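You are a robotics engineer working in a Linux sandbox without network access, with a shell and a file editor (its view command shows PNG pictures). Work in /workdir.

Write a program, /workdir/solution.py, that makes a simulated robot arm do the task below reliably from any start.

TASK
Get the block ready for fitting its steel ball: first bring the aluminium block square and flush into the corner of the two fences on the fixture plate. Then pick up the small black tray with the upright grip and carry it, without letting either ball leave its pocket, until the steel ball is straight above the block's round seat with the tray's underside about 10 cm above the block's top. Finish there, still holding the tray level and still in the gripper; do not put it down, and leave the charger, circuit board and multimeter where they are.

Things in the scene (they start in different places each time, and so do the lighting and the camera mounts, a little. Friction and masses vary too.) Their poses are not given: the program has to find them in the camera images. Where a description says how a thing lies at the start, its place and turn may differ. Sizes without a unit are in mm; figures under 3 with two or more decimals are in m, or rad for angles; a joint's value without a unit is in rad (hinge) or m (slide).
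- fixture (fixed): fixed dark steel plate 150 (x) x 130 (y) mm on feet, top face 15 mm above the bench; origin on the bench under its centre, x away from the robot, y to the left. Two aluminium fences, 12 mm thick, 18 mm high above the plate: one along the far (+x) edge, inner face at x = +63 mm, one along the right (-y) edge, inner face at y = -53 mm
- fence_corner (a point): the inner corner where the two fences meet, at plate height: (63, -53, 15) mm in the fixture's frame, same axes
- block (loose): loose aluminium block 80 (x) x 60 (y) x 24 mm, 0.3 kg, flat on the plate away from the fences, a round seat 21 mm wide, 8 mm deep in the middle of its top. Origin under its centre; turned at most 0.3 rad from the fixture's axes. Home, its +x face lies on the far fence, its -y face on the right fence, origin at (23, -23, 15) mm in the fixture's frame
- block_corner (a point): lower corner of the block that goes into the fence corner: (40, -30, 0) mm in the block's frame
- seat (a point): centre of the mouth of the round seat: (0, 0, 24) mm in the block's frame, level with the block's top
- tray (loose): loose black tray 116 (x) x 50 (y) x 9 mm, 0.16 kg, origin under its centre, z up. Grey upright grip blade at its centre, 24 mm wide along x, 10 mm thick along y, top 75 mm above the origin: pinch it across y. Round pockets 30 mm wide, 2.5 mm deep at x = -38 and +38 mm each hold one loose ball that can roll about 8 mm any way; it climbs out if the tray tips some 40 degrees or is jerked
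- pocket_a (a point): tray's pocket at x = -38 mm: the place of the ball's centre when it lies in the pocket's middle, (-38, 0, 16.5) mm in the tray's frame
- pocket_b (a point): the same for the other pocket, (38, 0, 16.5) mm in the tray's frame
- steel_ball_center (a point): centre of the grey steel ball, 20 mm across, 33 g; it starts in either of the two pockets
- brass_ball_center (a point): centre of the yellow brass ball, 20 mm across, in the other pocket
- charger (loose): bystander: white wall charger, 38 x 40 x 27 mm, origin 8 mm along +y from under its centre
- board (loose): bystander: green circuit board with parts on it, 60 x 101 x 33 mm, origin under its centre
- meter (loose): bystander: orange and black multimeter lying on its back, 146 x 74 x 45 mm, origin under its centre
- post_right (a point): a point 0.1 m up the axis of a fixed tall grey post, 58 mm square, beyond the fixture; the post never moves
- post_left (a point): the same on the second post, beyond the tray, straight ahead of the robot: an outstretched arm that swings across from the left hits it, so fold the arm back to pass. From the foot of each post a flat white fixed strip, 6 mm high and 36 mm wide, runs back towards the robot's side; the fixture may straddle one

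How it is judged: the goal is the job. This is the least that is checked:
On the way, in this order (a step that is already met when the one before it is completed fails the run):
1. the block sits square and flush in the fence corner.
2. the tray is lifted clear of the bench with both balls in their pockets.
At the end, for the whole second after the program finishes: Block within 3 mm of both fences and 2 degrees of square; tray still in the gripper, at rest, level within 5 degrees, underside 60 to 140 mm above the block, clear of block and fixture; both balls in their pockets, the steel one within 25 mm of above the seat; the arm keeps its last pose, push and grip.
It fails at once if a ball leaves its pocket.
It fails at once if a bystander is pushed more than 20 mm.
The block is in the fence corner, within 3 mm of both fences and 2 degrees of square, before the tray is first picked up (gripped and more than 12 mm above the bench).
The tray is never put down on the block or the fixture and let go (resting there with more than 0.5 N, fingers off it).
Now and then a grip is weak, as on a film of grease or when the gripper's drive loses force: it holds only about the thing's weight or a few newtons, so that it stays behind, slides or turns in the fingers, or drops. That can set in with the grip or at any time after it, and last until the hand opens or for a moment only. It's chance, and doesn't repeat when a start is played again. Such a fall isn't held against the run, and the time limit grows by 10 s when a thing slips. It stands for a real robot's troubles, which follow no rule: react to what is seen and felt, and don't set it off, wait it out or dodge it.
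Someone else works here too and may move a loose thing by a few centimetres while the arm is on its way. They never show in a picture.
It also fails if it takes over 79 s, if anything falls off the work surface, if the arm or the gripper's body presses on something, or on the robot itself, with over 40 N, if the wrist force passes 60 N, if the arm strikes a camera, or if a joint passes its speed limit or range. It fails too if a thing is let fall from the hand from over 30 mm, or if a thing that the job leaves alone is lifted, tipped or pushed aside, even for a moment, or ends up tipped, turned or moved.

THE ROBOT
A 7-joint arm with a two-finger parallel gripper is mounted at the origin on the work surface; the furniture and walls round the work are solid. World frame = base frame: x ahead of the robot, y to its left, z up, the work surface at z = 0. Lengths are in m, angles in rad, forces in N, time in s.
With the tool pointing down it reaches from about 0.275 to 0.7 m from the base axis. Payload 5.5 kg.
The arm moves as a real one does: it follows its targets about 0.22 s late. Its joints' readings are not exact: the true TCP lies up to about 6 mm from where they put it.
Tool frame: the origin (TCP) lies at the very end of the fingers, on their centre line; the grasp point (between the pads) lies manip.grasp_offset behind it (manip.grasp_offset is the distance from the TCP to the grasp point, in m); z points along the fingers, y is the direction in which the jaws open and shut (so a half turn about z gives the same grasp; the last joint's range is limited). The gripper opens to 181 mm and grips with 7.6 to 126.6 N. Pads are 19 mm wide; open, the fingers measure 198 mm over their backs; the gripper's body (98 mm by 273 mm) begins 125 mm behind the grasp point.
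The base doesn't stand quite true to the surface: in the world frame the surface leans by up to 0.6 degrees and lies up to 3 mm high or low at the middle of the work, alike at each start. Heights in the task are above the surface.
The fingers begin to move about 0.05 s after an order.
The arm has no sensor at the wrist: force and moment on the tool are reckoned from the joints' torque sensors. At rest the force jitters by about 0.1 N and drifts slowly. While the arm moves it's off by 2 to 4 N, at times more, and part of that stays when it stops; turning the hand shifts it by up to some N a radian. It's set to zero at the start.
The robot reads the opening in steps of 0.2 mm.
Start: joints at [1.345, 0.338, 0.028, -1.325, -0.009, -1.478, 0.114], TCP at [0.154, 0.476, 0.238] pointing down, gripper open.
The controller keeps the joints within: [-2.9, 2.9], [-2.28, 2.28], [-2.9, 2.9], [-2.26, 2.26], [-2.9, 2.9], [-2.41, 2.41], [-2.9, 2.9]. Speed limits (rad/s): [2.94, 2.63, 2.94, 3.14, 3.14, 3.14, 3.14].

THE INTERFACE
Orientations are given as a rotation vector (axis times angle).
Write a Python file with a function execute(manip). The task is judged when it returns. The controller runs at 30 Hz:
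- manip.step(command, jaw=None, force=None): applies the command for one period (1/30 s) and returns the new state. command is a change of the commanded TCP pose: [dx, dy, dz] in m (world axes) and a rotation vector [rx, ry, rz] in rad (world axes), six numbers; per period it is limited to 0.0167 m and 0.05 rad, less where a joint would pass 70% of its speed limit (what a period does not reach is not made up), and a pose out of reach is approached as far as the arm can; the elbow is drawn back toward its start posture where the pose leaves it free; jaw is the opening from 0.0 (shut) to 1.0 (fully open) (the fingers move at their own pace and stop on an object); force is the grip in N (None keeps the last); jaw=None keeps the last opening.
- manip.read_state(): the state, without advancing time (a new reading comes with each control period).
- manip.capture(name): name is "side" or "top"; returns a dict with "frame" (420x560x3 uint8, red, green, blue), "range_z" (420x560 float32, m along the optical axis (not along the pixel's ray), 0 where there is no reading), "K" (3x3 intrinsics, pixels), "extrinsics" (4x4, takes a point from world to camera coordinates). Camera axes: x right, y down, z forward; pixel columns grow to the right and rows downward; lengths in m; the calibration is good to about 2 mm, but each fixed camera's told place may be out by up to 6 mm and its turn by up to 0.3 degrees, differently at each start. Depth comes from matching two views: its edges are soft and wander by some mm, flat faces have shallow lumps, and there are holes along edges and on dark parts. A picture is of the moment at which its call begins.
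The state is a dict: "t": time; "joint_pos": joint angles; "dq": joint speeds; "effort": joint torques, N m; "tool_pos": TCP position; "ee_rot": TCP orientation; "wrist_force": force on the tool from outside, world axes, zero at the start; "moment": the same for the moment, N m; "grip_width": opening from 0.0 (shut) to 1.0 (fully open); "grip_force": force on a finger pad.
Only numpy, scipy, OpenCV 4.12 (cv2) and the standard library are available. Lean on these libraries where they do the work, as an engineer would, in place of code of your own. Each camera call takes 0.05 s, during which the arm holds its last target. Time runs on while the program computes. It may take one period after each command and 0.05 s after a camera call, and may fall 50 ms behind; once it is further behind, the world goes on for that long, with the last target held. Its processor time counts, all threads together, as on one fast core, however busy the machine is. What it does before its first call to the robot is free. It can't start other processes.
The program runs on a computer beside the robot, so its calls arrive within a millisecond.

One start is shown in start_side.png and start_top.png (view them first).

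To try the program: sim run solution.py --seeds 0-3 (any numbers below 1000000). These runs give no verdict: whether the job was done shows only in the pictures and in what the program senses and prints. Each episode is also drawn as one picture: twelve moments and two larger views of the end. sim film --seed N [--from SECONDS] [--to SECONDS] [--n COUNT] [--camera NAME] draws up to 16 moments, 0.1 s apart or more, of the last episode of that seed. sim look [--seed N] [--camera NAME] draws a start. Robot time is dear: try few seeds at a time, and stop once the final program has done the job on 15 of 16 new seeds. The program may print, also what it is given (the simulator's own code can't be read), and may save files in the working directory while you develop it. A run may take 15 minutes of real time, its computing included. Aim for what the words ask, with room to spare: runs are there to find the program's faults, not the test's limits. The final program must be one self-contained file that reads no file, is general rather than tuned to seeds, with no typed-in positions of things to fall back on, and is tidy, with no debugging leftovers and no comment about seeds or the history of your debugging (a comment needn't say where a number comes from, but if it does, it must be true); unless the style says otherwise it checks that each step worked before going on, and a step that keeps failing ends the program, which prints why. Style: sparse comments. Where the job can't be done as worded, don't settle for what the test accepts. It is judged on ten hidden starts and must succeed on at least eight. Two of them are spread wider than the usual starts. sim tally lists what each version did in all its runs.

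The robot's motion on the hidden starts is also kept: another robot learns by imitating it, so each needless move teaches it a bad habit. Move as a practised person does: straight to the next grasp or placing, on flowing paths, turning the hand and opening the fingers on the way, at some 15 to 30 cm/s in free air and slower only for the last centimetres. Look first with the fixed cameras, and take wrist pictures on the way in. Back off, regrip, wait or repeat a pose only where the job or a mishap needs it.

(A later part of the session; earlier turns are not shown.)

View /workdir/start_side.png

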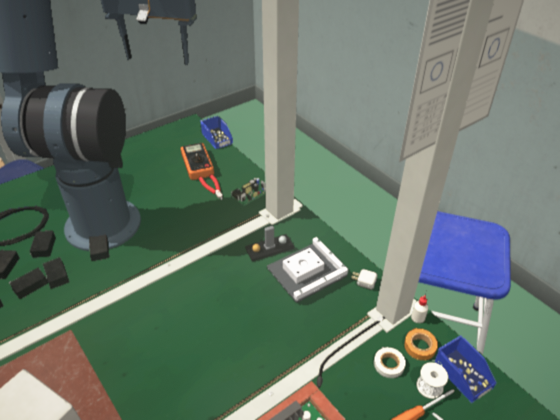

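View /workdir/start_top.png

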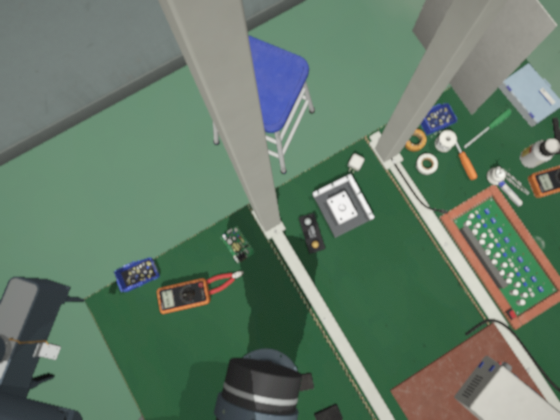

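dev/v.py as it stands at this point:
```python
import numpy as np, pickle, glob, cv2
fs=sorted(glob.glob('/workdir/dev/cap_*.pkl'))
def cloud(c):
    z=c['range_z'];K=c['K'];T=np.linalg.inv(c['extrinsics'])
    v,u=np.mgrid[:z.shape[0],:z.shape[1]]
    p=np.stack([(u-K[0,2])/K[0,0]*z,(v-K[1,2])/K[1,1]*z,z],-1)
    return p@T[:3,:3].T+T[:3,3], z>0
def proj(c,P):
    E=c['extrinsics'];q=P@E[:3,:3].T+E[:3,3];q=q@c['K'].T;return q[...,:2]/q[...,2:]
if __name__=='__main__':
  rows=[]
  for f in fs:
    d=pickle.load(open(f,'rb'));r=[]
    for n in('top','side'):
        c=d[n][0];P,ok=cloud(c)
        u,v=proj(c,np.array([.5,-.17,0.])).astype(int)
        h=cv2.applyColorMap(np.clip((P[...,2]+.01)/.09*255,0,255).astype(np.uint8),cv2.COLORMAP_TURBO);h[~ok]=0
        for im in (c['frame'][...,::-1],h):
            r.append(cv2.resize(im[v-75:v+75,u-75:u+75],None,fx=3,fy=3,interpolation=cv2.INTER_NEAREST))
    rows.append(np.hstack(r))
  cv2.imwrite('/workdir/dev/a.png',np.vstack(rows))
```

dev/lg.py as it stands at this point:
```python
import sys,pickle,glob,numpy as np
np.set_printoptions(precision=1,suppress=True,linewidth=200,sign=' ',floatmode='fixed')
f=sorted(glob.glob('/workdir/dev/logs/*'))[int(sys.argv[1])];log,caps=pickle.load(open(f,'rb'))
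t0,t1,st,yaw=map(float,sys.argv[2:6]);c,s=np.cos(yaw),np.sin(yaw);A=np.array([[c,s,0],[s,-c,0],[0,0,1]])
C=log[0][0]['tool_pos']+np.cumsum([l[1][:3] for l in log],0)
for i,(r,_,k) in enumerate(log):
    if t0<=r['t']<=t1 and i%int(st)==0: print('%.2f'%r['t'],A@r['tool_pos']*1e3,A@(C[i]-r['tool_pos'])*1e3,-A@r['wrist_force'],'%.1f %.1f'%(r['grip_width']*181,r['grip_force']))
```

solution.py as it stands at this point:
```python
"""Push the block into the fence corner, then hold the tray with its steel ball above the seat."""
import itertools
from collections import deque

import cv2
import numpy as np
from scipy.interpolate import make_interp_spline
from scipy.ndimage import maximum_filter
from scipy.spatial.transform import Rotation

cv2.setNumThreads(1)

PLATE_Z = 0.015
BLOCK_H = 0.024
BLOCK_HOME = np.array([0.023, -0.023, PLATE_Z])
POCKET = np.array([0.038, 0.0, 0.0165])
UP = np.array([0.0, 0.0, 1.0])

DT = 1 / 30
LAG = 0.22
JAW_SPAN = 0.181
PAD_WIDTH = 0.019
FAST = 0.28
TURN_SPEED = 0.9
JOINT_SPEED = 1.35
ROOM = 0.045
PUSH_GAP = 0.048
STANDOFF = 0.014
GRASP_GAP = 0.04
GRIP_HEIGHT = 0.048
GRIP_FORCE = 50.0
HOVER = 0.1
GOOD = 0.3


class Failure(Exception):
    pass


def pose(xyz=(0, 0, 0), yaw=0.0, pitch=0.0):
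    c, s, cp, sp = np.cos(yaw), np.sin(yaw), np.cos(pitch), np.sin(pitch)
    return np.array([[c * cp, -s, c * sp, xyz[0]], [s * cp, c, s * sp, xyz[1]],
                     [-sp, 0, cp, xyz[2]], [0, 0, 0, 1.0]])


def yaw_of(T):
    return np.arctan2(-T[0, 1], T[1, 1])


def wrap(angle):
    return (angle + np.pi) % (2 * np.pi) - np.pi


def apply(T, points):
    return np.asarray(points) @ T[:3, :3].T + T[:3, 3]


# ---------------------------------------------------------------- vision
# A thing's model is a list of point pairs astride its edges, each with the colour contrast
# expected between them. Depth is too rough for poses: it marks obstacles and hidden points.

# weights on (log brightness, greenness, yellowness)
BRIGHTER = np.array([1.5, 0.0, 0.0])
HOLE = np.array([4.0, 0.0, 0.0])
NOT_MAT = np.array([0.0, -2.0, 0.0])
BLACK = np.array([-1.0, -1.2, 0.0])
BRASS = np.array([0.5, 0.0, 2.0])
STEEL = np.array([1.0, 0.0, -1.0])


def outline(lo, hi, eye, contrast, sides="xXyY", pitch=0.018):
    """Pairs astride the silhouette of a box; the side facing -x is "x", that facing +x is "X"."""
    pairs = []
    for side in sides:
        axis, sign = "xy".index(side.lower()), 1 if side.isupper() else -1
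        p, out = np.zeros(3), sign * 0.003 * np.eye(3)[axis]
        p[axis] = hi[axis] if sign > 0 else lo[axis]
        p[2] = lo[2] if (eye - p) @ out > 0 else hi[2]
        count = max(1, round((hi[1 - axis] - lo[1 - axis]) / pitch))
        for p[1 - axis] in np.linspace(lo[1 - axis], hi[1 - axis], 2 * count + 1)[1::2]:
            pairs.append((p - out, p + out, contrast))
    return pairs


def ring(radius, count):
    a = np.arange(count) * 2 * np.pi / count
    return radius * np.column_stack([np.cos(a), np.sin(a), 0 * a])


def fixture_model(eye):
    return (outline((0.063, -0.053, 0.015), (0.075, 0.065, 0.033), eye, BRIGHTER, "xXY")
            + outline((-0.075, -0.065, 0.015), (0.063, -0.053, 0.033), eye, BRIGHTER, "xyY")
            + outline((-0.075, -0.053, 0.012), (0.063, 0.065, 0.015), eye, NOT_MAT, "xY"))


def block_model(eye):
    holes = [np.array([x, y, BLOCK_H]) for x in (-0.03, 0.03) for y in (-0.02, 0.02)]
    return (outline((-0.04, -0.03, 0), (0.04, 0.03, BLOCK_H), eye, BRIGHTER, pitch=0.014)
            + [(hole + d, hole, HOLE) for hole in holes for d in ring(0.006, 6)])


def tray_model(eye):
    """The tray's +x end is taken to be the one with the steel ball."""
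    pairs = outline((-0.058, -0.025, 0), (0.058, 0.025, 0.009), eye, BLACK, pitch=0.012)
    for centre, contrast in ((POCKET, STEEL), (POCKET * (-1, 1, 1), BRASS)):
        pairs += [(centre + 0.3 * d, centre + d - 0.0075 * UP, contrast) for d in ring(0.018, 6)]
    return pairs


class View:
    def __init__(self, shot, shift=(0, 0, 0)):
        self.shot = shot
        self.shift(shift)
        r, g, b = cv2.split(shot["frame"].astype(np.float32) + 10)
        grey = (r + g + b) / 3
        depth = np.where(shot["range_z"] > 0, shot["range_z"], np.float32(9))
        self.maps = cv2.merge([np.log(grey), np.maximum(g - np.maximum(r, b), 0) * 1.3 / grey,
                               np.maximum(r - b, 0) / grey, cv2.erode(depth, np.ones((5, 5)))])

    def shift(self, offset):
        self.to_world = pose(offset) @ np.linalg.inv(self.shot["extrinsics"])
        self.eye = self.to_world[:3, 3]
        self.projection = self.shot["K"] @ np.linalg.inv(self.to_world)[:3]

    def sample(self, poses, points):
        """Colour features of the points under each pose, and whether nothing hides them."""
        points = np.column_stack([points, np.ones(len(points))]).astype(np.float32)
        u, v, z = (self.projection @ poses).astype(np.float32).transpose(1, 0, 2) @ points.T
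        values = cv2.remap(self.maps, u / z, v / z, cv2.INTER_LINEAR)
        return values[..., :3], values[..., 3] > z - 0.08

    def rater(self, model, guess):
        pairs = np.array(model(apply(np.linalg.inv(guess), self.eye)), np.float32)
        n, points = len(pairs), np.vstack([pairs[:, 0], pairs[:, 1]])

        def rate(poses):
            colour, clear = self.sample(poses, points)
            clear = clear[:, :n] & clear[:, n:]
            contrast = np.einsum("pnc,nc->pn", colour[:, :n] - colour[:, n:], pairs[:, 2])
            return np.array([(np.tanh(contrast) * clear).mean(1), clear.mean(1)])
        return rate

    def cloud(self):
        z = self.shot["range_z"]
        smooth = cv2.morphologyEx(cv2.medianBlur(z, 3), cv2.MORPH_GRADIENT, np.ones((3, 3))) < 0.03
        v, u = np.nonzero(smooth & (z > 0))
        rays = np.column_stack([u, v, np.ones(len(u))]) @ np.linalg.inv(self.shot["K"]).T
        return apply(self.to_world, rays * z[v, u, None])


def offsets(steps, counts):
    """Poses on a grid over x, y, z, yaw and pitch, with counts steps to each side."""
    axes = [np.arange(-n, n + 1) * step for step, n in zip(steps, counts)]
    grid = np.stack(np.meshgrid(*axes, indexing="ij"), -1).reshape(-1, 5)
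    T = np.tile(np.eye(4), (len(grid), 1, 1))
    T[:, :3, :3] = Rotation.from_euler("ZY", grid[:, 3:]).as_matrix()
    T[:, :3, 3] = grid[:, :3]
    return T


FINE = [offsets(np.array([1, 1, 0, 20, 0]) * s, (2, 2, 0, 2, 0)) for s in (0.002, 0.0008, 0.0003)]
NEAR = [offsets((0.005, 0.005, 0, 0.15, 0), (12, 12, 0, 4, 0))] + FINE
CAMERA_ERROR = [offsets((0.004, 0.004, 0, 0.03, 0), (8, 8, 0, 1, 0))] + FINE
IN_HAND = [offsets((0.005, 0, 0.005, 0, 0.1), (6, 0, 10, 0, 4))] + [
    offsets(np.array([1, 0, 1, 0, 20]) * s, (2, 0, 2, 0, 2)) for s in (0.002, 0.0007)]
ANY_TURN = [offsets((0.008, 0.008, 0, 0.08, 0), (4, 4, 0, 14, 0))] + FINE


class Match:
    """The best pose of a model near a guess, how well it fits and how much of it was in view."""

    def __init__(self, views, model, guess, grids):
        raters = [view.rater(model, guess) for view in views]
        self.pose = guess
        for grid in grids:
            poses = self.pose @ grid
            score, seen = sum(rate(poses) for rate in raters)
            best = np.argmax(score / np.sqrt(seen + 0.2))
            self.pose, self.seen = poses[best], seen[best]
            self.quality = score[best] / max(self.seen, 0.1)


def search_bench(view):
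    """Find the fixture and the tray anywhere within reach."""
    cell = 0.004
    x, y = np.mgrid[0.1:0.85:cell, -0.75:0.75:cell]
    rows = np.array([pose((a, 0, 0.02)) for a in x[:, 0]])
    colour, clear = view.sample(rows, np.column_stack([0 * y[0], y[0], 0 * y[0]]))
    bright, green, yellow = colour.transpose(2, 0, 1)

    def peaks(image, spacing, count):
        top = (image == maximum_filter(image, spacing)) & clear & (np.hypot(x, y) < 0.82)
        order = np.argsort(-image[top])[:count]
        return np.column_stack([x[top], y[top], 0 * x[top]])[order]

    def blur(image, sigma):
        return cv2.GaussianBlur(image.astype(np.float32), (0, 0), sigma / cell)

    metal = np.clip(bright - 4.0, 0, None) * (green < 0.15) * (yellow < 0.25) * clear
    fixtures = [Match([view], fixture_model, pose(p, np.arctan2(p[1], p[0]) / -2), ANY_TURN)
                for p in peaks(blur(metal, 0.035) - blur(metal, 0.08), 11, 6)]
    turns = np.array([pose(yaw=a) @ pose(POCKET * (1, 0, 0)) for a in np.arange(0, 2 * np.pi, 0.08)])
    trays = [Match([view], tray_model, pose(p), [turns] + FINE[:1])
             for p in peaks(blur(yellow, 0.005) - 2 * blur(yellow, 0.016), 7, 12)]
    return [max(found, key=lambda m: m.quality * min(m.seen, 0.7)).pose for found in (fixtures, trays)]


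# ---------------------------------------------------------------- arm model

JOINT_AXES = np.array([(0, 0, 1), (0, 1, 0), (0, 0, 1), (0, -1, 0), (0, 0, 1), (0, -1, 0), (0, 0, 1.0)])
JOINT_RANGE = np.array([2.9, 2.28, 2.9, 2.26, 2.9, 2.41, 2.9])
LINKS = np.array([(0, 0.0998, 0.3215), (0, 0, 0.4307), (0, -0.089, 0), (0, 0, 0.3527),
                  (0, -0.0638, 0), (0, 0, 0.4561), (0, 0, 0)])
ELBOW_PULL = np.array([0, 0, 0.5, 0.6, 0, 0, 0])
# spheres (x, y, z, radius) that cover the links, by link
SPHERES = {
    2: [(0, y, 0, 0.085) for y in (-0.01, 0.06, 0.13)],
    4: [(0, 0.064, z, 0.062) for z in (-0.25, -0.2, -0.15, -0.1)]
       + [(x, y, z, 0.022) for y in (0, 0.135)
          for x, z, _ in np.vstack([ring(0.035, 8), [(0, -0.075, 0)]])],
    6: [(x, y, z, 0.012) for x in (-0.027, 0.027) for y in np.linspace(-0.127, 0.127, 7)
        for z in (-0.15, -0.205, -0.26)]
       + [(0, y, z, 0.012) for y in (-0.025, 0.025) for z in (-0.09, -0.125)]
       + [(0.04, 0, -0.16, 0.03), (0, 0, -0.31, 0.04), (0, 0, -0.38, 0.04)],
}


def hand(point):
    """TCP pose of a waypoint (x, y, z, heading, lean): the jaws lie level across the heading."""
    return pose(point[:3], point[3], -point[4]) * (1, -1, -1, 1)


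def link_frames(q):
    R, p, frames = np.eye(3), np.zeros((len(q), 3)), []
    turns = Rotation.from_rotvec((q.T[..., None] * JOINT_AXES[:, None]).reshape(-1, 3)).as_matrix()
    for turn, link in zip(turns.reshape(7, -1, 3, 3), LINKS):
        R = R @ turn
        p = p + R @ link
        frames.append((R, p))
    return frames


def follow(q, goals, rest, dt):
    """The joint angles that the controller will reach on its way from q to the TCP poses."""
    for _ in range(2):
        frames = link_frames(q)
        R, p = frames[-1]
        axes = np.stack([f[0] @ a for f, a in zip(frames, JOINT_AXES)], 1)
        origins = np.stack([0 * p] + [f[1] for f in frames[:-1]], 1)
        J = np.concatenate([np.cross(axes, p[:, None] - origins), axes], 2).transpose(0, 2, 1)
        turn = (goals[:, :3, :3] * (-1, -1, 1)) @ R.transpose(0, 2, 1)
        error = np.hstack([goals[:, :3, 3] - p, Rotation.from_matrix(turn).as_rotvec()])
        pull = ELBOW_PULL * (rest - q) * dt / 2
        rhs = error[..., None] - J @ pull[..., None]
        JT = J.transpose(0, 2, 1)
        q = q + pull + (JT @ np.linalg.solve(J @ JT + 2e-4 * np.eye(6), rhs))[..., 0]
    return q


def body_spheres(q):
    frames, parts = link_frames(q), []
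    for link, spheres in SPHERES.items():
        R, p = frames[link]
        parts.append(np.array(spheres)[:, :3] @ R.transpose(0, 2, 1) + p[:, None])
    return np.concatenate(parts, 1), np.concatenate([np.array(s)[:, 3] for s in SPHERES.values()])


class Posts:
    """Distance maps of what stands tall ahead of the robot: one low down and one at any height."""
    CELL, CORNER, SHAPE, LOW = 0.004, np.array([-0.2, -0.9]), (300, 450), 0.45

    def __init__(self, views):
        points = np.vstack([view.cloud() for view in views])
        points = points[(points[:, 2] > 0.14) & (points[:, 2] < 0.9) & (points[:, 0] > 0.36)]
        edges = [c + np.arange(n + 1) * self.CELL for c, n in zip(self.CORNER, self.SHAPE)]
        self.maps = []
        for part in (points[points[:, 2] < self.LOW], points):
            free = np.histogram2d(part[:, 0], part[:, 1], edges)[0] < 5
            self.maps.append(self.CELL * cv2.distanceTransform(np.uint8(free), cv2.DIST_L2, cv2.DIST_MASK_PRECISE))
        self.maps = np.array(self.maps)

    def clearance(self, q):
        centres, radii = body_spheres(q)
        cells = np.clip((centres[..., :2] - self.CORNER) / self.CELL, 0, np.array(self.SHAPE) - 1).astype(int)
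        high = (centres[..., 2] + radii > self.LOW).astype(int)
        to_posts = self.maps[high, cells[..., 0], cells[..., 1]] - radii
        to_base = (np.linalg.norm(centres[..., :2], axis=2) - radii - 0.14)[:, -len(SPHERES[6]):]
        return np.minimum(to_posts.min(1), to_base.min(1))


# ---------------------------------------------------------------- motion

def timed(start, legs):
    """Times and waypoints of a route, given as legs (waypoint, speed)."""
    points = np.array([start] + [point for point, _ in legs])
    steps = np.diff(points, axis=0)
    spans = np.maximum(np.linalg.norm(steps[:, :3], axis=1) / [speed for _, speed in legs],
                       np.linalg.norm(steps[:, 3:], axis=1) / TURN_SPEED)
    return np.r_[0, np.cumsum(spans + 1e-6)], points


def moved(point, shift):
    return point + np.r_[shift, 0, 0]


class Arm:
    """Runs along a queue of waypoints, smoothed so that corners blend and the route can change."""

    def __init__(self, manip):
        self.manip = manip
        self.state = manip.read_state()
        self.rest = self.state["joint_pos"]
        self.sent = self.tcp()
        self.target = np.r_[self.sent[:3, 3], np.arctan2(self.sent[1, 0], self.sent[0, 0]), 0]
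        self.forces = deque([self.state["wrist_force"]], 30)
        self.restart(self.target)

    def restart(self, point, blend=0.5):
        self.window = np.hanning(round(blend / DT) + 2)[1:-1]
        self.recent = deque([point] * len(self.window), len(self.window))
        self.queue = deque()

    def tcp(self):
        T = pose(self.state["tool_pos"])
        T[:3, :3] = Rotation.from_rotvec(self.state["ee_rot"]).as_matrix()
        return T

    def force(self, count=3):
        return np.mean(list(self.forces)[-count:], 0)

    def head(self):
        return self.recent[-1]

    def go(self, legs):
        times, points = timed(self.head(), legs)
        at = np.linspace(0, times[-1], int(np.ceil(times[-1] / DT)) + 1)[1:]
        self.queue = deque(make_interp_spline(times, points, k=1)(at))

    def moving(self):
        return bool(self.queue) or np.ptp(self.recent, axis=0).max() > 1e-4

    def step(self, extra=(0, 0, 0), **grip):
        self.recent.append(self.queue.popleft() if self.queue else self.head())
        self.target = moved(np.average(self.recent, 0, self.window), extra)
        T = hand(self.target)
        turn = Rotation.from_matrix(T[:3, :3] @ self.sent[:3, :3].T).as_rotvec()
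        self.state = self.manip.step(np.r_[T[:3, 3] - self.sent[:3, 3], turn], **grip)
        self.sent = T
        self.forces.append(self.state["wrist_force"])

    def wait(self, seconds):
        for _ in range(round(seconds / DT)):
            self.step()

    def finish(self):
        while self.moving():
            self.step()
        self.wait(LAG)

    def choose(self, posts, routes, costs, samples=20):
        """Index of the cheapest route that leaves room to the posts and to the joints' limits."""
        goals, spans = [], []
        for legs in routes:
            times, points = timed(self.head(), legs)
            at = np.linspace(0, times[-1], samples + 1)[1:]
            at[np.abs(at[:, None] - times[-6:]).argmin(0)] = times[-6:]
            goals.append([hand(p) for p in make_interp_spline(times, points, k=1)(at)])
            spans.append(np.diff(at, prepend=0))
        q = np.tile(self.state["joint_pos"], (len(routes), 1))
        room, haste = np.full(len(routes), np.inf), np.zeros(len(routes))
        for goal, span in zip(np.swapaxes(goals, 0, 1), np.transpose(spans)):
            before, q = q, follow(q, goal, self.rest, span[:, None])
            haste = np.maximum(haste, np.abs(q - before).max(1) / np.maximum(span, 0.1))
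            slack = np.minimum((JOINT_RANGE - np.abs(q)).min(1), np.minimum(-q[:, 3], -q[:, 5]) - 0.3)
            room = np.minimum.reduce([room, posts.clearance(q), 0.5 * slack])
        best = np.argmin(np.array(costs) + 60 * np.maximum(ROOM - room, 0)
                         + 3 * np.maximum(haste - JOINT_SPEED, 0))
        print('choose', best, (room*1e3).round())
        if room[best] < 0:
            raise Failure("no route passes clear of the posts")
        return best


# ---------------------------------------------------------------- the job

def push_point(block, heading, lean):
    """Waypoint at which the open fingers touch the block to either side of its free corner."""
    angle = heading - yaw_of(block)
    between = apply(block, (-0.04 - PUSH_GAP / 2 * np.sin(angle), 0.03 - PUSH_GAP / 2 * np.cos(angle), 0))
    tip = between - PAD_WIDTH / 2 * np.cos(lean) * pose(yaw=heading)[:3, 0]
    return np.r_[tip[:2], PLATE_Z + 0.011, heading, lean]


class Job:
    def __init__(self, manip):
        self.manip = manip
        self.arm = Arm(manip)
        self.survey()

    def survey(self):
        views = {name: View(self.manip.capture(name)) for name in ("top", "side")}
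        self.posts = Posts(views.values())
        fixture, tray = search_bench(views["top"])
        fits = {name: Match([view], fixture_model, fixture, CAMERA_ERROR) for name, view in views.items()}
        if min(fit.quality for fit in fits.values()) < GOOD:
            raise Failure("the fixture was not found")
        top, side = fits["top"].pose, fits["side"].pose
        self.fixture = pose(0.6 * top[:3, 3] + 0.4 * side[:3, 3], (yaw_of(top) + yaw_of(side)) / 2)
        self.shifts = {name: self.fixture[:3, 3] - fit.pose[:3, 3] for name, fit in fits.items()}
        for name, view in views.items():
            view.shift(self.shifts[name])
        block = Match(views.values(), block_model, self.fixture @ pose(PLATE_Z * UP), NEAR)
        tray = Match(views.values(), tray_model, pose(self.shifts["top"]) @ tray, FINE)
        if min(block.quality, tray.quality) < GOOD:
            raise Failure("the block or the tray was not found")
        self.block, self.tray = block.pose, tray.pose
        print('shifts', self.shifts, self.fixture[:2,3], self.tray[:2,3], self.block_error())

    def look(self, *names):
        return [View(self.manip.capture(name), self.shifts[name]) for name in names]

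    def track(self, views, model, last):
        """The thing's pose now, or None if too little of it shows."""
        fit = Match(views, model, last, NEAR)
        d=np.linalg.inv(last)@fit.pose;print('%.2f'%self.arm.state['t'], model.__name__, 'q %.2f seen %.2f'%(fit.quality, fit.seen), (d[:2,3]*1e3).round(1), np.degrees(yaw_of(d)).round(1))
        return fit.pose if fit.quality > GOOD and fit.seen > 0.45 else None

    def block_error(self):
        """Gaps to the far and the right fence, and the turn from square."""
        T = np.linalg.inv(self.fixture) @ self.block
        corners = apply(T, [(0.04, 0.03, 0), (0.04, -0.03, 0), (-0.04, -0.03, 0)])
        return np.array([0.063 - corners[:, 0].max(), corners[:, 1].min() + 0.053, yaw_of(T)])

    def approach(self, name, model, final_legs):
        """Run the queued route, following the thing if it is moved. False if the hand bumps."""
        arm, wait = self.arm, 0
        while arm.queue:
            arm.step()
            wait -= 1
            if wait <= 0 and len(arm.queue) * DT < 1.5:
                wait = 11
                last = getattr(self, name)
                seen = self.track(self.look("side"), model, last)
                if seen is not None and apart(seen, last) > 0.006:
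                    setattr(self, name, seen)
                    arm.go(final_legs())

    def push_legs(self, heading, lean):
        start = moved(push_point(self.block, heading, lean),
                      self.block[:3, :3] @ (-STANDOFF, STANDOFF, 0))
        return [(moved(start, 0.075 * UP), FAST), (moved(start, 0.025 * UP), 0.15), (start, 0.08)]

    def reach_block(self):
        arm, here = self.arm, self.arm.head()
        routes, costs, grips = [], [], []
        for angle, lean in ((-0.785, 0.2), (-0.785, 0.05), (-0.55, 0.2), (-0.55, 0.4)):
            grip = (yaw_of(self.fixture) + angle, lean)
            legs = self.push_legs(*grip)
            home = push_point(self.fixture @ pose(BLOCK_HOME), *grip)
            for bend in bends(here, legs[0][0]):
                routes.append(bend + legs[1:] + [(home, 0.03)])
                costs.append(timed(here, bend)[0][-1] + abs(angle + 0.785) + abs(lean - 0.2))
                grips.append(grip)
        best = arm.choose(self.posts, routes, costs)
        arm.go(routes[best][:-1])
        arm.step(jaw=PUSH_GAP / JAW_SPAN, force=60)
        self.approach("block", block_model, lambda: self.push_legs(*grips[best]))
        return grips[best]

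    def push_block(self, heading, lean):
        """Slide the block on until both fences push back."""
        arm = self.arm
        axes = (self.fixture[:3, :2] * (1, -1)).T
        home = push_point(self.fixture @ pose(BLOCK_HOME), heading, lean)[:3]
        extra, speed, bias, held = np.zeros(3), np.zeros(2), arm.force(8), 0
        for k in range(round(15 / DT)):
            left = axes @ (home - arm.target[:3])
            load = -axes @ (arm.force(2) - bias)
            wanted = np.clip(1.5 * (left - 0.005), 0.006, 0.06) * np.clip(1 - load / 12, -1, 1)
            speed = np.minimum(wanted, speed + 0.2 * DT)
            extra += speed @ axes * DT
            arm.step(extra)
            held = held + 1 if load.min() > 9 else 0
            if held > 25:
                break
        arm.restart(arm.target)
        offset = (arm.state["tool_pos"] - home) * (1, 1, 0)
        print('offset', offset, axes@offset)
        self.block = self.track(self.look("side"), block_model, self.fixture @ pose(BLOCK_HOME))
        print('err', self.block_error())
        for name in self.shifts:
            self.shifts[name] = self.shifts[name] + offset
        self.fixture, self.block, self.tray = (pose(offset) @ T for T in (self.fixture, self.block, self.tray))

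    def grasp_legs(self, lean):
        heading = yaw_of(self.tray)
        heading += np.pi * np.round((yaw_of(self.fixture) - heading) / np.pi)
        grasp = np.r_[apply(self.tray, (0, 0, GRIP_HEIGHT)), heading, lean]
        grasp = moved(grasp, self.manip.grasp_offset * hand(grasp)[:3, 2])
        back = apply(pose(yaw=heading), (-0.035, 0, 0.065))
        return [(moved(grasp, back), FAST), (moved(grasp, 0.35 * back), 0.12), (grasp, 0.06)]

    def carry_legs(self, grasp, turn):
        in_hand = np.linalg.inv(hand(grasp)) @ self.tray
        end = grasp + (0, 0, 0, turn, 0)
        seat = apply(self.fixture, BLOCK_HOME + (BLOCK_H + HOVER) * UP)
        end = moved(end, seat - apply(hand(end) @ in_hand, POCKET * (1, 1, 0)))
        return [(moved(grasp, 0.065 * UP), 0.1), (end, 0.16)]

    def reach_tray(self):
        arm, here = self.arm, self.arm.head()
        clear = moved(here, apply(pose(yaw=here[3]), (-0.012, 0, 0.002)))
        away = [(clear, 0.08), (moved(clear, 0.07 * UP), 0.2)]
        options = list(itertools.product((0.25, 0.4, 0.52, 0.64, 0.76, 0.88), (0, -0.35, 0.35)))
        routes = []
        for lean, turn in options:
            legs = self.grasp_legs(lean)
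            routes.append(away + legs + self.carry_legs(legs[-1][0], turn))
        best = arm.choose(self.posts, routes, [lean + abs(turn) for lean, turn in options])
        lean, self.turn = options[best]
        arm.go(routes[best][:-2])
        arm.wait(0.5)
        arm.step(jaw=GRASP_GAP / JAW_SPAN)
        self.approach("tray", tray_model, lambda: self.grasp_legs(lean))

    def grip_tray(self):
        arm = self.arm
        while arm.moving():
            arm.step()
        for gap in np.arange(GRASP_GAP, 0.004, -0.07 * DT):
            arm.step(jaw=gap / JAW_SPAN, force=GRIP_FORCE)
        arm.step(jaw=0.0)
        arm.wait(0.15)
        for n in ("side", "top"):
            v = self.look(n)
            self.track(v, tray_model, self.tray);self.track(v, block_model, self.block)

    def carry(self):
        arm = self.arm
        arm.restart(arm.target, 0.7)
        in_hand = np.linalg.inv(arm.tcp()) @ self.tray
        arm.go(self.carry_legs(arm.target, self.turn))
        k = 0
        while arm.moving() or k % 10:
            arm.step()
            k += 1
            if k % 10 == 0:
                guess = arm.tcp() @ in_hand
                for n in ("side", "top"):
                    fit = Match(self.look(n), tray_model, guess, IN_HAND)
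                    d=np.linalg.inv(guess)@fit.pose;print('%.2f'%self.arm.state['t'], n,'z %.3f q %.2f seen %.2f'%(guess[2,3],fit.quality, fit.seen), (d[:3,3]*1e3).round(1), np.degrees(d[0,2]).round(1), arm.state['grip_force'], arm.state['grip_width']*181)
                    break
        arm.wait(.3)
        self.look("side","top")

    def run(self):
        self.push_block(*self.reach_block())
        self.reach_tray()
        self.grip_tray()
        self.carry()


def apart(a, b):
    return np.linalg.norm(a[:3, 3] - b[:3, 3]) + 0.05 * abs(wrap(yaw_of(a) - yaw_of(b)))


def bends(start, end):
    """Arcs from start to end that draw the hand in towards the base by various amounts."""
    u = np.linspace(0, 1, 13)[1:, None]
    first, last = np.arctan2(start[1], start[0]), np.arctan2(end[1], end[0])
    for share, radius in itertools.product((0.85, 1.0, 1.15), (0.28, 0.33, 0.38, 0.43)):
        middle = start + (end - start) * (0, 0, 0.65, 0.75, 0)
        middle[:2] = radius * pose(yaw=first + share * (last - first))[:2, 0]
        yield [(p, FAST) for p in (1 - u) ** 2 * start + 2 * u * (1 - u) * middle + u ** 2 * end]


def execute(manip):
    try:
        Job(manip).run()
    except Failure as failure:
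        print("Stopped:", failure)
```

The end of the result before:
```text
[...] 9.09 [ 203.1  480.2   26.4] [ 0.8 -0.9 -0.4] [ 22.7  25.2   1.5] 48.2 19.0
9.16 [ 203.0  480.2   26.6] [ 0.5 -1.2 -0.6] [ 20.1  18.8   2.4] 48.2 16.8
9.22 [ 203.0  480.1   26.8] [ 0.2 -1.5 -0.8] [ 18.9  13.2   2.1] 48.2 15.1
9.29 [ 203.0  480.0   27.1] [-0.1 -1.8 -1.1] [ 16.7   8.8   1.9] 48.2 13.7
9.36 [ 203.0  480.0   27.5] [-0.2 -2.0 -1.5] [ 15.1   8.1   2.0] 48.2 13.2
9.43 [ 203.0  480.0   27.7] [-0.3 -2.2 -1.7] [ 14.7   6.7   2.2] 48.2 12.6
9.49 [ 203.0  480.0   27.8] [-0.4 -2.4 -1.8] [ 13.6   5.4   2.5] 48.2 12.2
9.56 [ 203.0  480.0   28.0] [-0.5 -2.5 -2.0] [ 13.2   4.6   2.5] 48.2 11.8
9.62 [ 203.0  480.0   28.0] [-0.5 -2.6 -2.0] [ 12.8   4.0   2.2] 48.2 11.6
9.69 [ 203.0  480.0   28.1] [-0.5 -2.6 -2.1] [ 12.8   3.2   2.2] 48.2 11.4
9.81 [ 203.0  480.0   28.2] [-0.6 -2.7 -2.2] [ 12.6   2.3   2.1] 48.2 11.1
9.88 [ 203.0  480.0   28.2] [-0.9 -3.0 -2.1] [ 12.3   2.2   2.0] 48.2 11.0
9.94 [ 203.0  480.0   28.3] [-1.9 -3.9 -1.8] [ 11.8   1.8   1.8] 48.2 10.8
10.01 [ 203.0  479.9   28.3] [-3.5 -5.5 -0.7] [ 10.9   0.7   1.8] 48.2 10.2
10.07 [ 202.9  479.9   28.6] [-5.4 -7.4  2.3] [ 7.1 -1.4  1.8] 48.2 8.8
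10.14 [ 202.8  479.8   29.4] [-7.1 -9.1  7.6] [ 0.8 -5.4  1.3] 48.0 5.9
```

```bash
cd /workdir/dev; cat > sh.py <<'E'
import sys,pickle,glob
from v import *
f=sorted(glob.glob('/workdir/dev/logs/*'))[int(sys.argv[1])];log,caps=pickle.load(open(f,'rb'))
t0,t1=map(float,sys.argv[2:4]);ims=[]
for n,s,c in caps:
    if t0<=s['t']<=t1:
        u,v=proj(c,s['tool_pos']-[0,0,.02]);im=cv2.resize(cv2.getRectSubPix(c['frame'][...,::-1].copy(),(96,96),(round(u)+.5,round(v)+.5)),None,fx=4,fy=4,interpolation=cv2.INTER_CUBIC);cv2.putText(im,'%s %.2f'%(n,s['t']),(5,15),0,.5,(0,255,255));ims.append(im)
ims=ims[:20]
while len(ims)%5: ims.append(ims[0]*0)
cv2.imwrite('a.png',np.vstack([np.hstack(ims[k:k+5]) for k in range(0,len(ims),5)]))
E
python3 sh.py -1 4 20
```

View /workdir/dev/a.png

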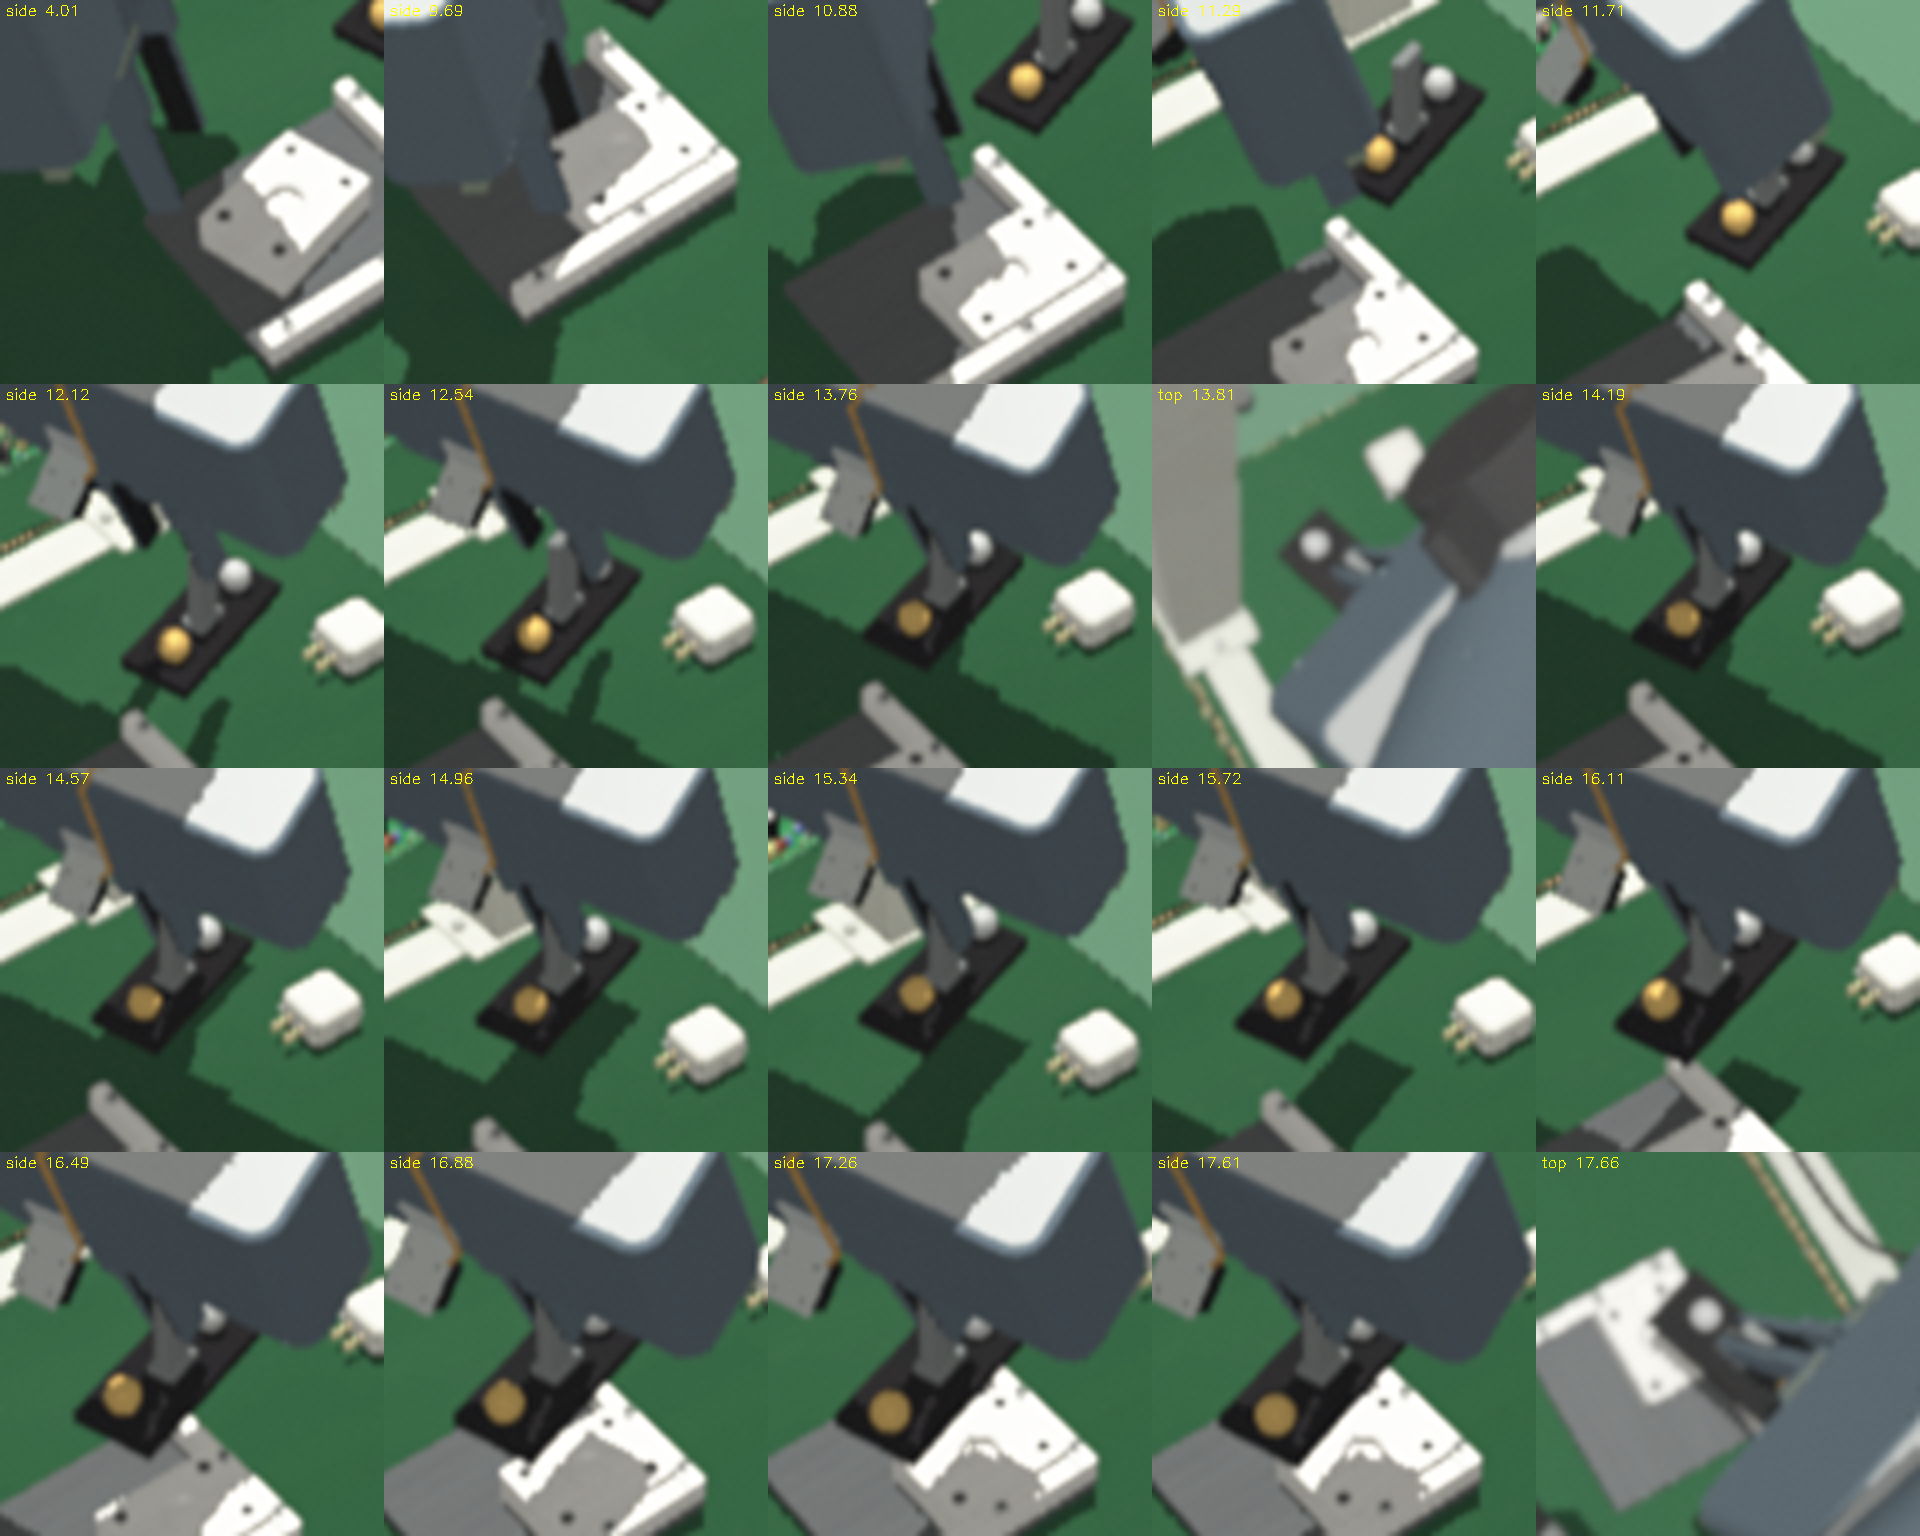

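```bash
cd /workdir; python3 - <<'E'
s=open('solution.py').read()
a=s.index("# ---------------------------------------------------------------- vision");b=s.index("# ---------------------------------------------------------------- arm model")
new='''# ---------------------------------------------------------------- vision
# A model is a list of point pairs astride a thing's edges, each with the colour contrast
# expected between them. Depth is too rough for poses: it marks obstacles and hidden points.

# weights on (log brightness, greenness, yellowness, dark spot)
BRIGHT = np.array([1.5, 0, 0, 0])
NOT_MAT = np.array([0, -2.0, 0, 0])
BLACK = np.array([-0.8, -1.0, 0, 0])
BRASS = np.array([0.5, 0, 2.0, 0])
STEEL = np.array([1.0, 0, -1.0, 0])
HOLE = np.array([0, 0, 0, 3.0])


def outline(lo, hi, eye, contrast, sides="xXyY", pitch=0.018):
    """Pairs astride the silhouette of a box; side "x" faces -x, side "X" faces +x."""
    pairs = []
    for side in sides:
        axis, sign = "xy".index(side.lower()), 1 if side.isupper() else -1
        p, out = np.zeros(3), sign * 0.003 * np.eye(3)[axis]
        p[axis] = hi[axis] if sign > 0 else lo[axis]
        p[2] = lo[2] if (eye - p) @ out > 0 else hi[2]
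        count = max(1, round((hi[1 - axis] - lo[1 - axis]) / pitch))
        for along in np.linspace(lo[1 - axis], hi[1 - axis], 2 * count + 1)[1::2]:
            p[1 - axis] = along
            pairs.append(np.r_[p - out, p + out, contrast])
    return pairs


def ring(radius, count):
    a = np.arange(count) * 2 * np.pi / count
    return radius * np.column_stack([np.cos(a), np.sin(a), 0 * a])


def fixture_model(eye):
    return (outline((0.063, -0.053, 0.015), (0.075, 0.065, 0.033), eye, BRIGHT, "xXY")
            + outline((-0.075, -0.065, 0.015), (0.063, -0.053, 0.033), eye, BRIGHT, "xyY")
            + outline((-0.075, -0.053, 0.012), (0.063, 0.065, 0.015), eye, NOT_MAT, "xY"))


def block_holes(eye):
    holes = np.array([(x, y, BLOCK_H) for x in (-0.03, 0.03) for y in (-0.02, 0.02)])
    return [np.r_[hole + 0.15 * d, hole + d, HOLE] for hole in holes for d in ring(0.007, 6)]


def block_model(eye):
    return outline((-0.04, -0.03, 0), (0.04, 0.03, BLOCK_H), eye, BRIGHT, pitch=0.014) + block_holes(eye)


def ball(centre, contrast):
    return [np.r_[centre + 0.3 * d, centre + d - 0.0075 * UP, contrast] for d in ring(0.018, 6)]


def tray_edges(eye):
    return outline((-0.0575, -0.0245, 0), (0.0575, 0.0245, 0.009), eye, BLACK, pitch=0.01)


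def tray_model(eye):
    return tray_edges(eye) + ball(STEEL_POCKET, STEEL) + ball(BRASS_POCKET, BRASS)


class View:
    def __init__(self, shot, shift=(0, 0, 0)):
        self.shot = shot
        self.shift(shift)
        r, g, b = cv2.split(shot["frame"].astype(np.float32) + 10)
        grey = (r + g + b) / 3
        bright = np.log(grey)
        patch = np.ones((5, 5), np.uint8)
        self.colour = cv2.merge([bright, np.maximum(g - np.maximum(r, b), 0) * 1.3 / grey,
                                 np.maximum(r - b, 0) / grey,
                                 cv2.morphologyEx(bright, cv2.MORPH_BLACKHAT, patch)])
        self.nearest = cv2.erode(np.where(shot["range_z"] > 0, shot["range_z"], np.float32(9)), patch)

    def shift(self, offset):
        self.to_world = pose(offset) @ np.linalg.inv(self.shot["extrinsics"])
        self.projection = self.shot["K"] @ np.linalg.inv(self.to_world)[:3]

    def sample(self, poses, points):
        """Colour features of the points under each pose, and whether nothing hides them."""
        points = np.column_stack([points, np.ones(len(points))]).astype(np.float32)
        u, v, z = (self.projection @ poses).astype(np.float32).transpose(1, 0, 2) @ points.T
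        u, v = u / z, v / z
        return (cv2.remap(self.colour, u, v, cv2.INTER_LINEAR),
                cv2.remap(self.nearest, u, v, cv2.INTER_NEAREST) > z - 0.08)

    def rate(self, model, guess, grid):
        """For each pose on the grid: the contrast found, and the share of the model in view."""
        pairs = np.array(model(apply(np.linalg.inv(guess), self.to_world[:3, 3])), np.float32)
        inner, outer = (self.sample(guess @ grid, p) for p in (pairs[:, :3], pairs[:, 3:6]))
        clear = inner[1] & outer[1]
        contrast = np.einsum("pnc,nc->pn", inner[0] - outer[0], pairs[:, 6:])
        return np.array([(np.tanh(contrast) * clear).mean(1), clear.mean(1)])

    def cloud(self):
        z = self.shot["range_z"]
        jumps = cv2.morphologyEx(cv2.medianBlur(z, 3), cv2.MORPH_GRADIENT, np.ones((3, 3)))
        v, u = np.nonzero((jumps < 0.03) & (z > 0))
        rays = np.column_stack([u, v, np.ones(len(u))]) @ np.linalg.inv(self.shot["K"]).T
        return apply(self.to_world, rays * z[v, u, None])


def offsets(steps, counts):
    """Poses on a grid over x, y, z, yaw and pitch, with counts steps to each side."""
    axes = [np.arange(-n, n + 1) * step for step, n in zip(steps, counts)]
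    grid = np.stack(np.meshgrid(*axes, indexing="ij"), -1).reshape(-1, 5)
    T = np.tile(np.eye(4), (len(grid), 1, 1))
    T[:, :3, :3] = Rotation.from_euler("ZY", grid[:, 3:]).as_matrix()
    T[:, :3, 3] = grid[:, :3]
    return T


CLOSE = [offsets((0.002, 0.002, 0, 0.04, 0), (2, 2, 0, 2, 0))]
FINE = [offsets((s, s, 0, 20 * s, 0), (2, 2, 0, 2, 0)) for s in (0.001, 0.0003)]
NEAR = [offsets((0.005, 0.005, 0, 0.15, 0), (12, 12, 0, 4, 0))] + CLOSE
ANY_TURN = [offsets((0.008, 0.008, 0, 0.08, 0), (4, 4, 0, 14, 0))] + CLOSE
CAMERA_ERROR = [offsets((0.004, 0.004, 0, 0.03, 0), (8, 8, 0, 1, 0))] + CLOSE + FINE
IN_HAND = [offsets((0.005, 0, 0.005, 0, 0.1), (5, 0, 9, 0, 4))]
IN_HAND_FINE = [offsets((s, 0, s, 0, 20 * s), (3, 0, 3, 0, 3)) for s in (0.002, 0.0006)]
IN_POCKET = [offsets((0.001, 0.001, 0, 0, 0), (11, 11, 0, 0, 0))]


class Match:
    """The best pose of a model near a guess, how well it fits and how much of it was in view."""

    def __init__(self, views, model, guess, grids):
        self.pose = guess
        for grid in grids:
            score, seen = sum(view.rate(model, self.pose, grid) for view in views)
            best = np.argmax(score / np.sqrt(seen + 0.2))
            self.pose, self.seen = self.pose @ grid[best], seen[best]
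            self.quality = score[best] / max(self.seen, 0.1)
        self.good = self.quality > 0.28 and self.seen > 0.35


def search_bench(view):
    """Rough poses of the fixture and the tray, anywhere within reach."""
    cell = 0.004
    x, y = np.mgrid[0.1:0.85:cell, -0.75:0.75:cell]
    rows = np.array([pose((a, 0, 0.02)) for a in x[:, 0]])
    colour, clear = view.sample(rows, np.column_stack([0 * y[0], y[0], 0 * y[0]]))
    bright, green, yellow, _ = colour.transpose(2, 0, 1)

    def peaks(image, spacing, count):
        top = (image == maximum_filter(image, spacing)) & clear & (np.hypot(x, y) < 0.82)
        return np.column_stack([x[top], y[top], 0 * x[top]])[np.argsort(-image[top])[:count]]

    def blur(image, sigma):
        return cv2.GaussianBlur(image.astype(np.float32), (0, 0), sigma / cell)

    metal = np.clip(bright - 4.0, 0, None) * (green < 0.15) * (yellow < 0.25) * clear
    fixtures = [Match([view], fixture_model, pose(p), ANY_TURN)
                for p in peaks(blur(metal, 0.035) - blur(metal, 0.08), 11, 6)]
    about_brass = np.array([pose(yaw=a) @ pose(-BRASS_POCKET * FLAT) for a in np.arange(0, 2 * np.pi, 0.08)])
    trays = [Match([view], tray_model, pose(p), [about_brass] + CLOSE)
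             for p in peaks(blur(yellow, 0.005) - 2 * blur(yellow, 0.016), 7, 12)]
    return [max(found, key=lambda m: m.quality * min(m.seen, 0.7)).pose for found in (fixtures, trays)]


'''
s=s[:a]+new+s[b:]
s=s.replace("POCKET = np.array([0.038, 0.0, 0.0165])\n","STEEL_POCKET = np.array([0.038, 0, 0.0165])  # the tray's +x is taken to point at the steel ball\nBRASS_POCKET = np.array([-0.038, 0, 0.0165])\nFLAT = np.array([1.0, 1.0, 0.0])\n")
open('solution.py','w').write(s)
E
cd dev; cat > t4.py <<'E'
import sys,pickle,glob,time;sys.path.insert(0,'..')
from solution import *
np.set_printoptions(precision=1,suppress=True,linewidth=200)
log,caps=pickle.load(open(sorted(glob.glob('logs/*'))[0],'rb'))
V=[View(c[2]) for c in caps[:2]];f,tr=search_bench(V[0])
F=[Match([v],fixture_model,f,CAMERA_ERROR).pose for v in V]
T=Match([V[1]],tray_edges,Match([V[1]],tray_model,tr,NEAR).pose,FINE).pose
def tcp(s):
    T=pose(s['tool_pos']);T[:3,:3]=Rotation.from_rotvec(s['ee_rot']).as_matrix();return T
ih=None
for n,s,c in caps:
    if n!='side' or s['t']<9: continue
    t0=time.time();v=View(c);t1=time.time();b=Match([v],block_model,F[1]@pose(BLOCK_HOME),NEAR);h=Match([v],block_holes,b.pose,FINE);t2=time.time()
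    d=np.linalg.inv(F[1]@pose(BLOCK_HOME))@h.pose
    o='%.2f %.3f %.3f B q %.2f %.2f s %.2f %s %.1f'%(s['t'],t1-t0,t2-t1,b.quality,h.quality,b.seen,d[:2,3]*1e3,np.degrees(yaw_of(d)))
    if s['t']<13.7:
        m=Match([v],tray_model,T,NEAR);e=Match([v],tray_edges,m.pose,FINE);d=np.linalg.inv(T)@e.pose
        o+=' T q %.2f %.2f s %.2f %s %.1f'%(m.quality,e.quality,m.seen,d[:2,3]*1e3,np.degrees(yaw_of(d)))
    else:
        if ih is None: ih=np.linalg.inv(tcp(s))@T
        g=tcp(s)@ih;m=Match([v],tray_model,g,IN_HAND);e=Match([v],tray_edges,m.pose,IN_HAND_FINE);d=np.linalg.inv(g)@e.pose
        o+=' H q %.2f %.2f s %.2f %s %.1f'%(m.quality,e.quality,m.seen,d[:3,3]*1e3,np.degrees(d[0,2]))
        for P,C in((STEEL_POCKET,STEEL),(BRASS_POCKET,BRASS)):
            k=Match([v],lambda e:ball(P,C),e.pose,IN_POCKET);o+=' | %.2f %.2f %s'%(k.quality,k.seen,(np.linalg.inv(e.pose)@k.pose)[:2,3]*1e3)
    print(o)
t=np.array([l[0]['t'] for l in log]);P=np.array([l[0]['tool_pos'] for l in log]);print(np.linalg.norm(np.diff(P,axis=0),axis=1)[:130]/np.diff(t)[:130]*100)
E
OMP_NUM_THREADS=1 python3 t4.py
```

```text
9.69 0.008 0.022 B q 0.51 0.76 s 1.00 [1.3 0.7] -1.1 T q 0.58 0.54 s 1.00 [ 0. -0.] 0.0
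10.88 0.005 0.020 B q 0.67 0.91 s 1.00 [0. 0.] 0.0 T q 0.58 0.54 s 1.00 [ 0. -0.] 0.0
11.29 0.004 0.019 B q 0.66 0.92 s 1.00 [0.  0.3] -0.3 T q 0.54 0.51 s 0.72 [ 0. -0.] 0.0
11.71 0.005 0.020 B q 0.61 0.91 s 1.00 [-0.7  0. ] -0.7 T q 0.69 0.67 s 0.67 [ 0.  -0.3] -0.3
12.12 0.004 0.019 B q 0.65 0.95 s 1.00 [0. 0.] 0.0 T q 0.64 0.61 s 0.85 [ 0.  -0.3] -0.3
12.54 0.005 0.022 B q 0.65 0.95 s 1.00 [0. 0.] 0.0 T q 0.62 0.63 s 0.80 [0.6 0.3] 0.0
13.76 0.005 0.029 B q 0.69 0.94 s 1.00 [-0.3  0.3] 0.0 H q 0.55 0.52 s 0.87 [ 0.4  0.  -3. ] 1.6 | 0.71 0.83 [ 6. -3.] | 0.90 1.00 [8. 3.]
14.19 0.004 0.034 B q 0.69 0.94 s 1.00 [-0.3  0.3] 0.0 H q 0.58 0.59 s 0.80 [ 3.6  0.  -3. ] -0.7 | 0.66 0.83 [-1. -5.] | 0.91 1.00 [6. 3.]
14.57 0.005 0.027 B q 0.68 0.95 s 1.00 [0.  0.3] -0.3 H q 0.57 0.54 s 0.80 [ 3.8 -0.  -3. ] 0.0 | 0.71 0.83 [ 1. -2.] | 0.91 1.00 [5. 3.]
14.96 0.009 0.026 B q 0.65 0.95 s 1.00 [0.  0.3] -0.3 H q 0.56 0.55 s 0.87 [ 2.2  0.  -2.4] 0.9 | 0.68 1.00 [ 1. -5.] | 0.91 1.00 [7. 1.]
15.34 0.004 0.035 B q 0.65 0.95 s 1.00 [0. 0.] 0.0 H q 0.54 0.59 s 0.89 [ 2.4  0.  -2.4] 1.4 | 0.63 1.00 [ 9. -1.] | 0.90 1.00 [11.  4.]
15.72 0.010 0.032 B q 0.65 0.95 s 1.00 [0. 0.] 0.0 H q 0.63 0.56 s 0.80 [ 1.   0.  -1.4] 2.3 | 0.71 1.00 [ 5. -1.] | 0.92 1.00 [7. 9.]
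16.11 0.006 0.031 B q 0.65 0.93 s 1.00 [0.  0.3] -0.3 H q 0.60 0.62 s 0.80 [ 3.   0.  -0.6] 0.0 | 0.69 0.83 [-1. -3.] | 0.94 1.00 [ 4. 11.]
16.49 0.008 0.023 B q 0.62 0.94 s 1.00 [-0.3  0. ] 0.0 H q 0.64 0.69 s 0.78 [ 1.2  0.  -1.2] 2.3 | 0.61 0.67 [ 2. -2.] | 0.93 1.00 [3. 8.]
16.88 0.004 0.024 B q 0.62 0.90 s 0.89 [-0.3 -0.3] -0.3 H q 0.72 0.71 s 0.63 [-1.4  0.  -0.6] 3.9 | 0.49 0.33 [-3. -9.] | 0.93 1.00 [0. 5.]
17.26 0.004 0.018 B q 0.56 0.91 s 0.75 [-0.3  0.3] 0.0 H q 0.75 0.74 s 0.63 [0.6 0.  0.6] 0.9 | 0.00 0.00 [-11. -11.] | 0.94 1.00 [-5.  1.]
17.61 0.004 0.018 B q 0.55 0.91 s 0.73 [-0.3  0.3] -0.3 H q 0.76 0.74 s 0.63 [0. 0. 0.] 3.0 | 0.50 0.50 [-10.  -9.] | 0.94 1.00 [-5.  0.]
[ 0.   0.   0.   0.   0.   0.4  0.8  0.9  3.5  7.2 10.2 13.1 15.8 17.8 19.7 21.6 23.3 24.6 25.7 26.4 26.8 27.2 27.5 27.5 27.8 27.8 27.8 27.7 27.6 27.3 27.2 27.  26.7 26.7 27.6 27.9 28.  28.  27.8
 27.9 27.9 27.8 27.9 27.9 27.8 27.8 27.8 27.7 27.8 27.8 27.7 27.7 27.7 27.6 27.7 27.6 27.5 27.3 27.2 27.9 29.1 30.3 29.9 28.1 27.9 25.4 22.1 20.2 20.3 21.5 23.1 24.5 25.7 26.5 27.2 26.6 24.2 22.2
 22.1 23.4 24.4 25.1 25.5 25.8 26.3 26.9 26.  23.5 21.5 21.  21.9 23.  24.  24.8 25.1 24.9 23.3 19.8 16.9 15.4 15.  14.7 13.2 12.2 12.5 13.  13.3 12.8 11.5 10.5  9.5  9.   8.9  8.8  8.8  8.7  8.5
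  8.3  8.1  7.9  7.6  7.3  6.6  5.3  6.5  7.9  8.3  7.5  6.8  6. ]
```

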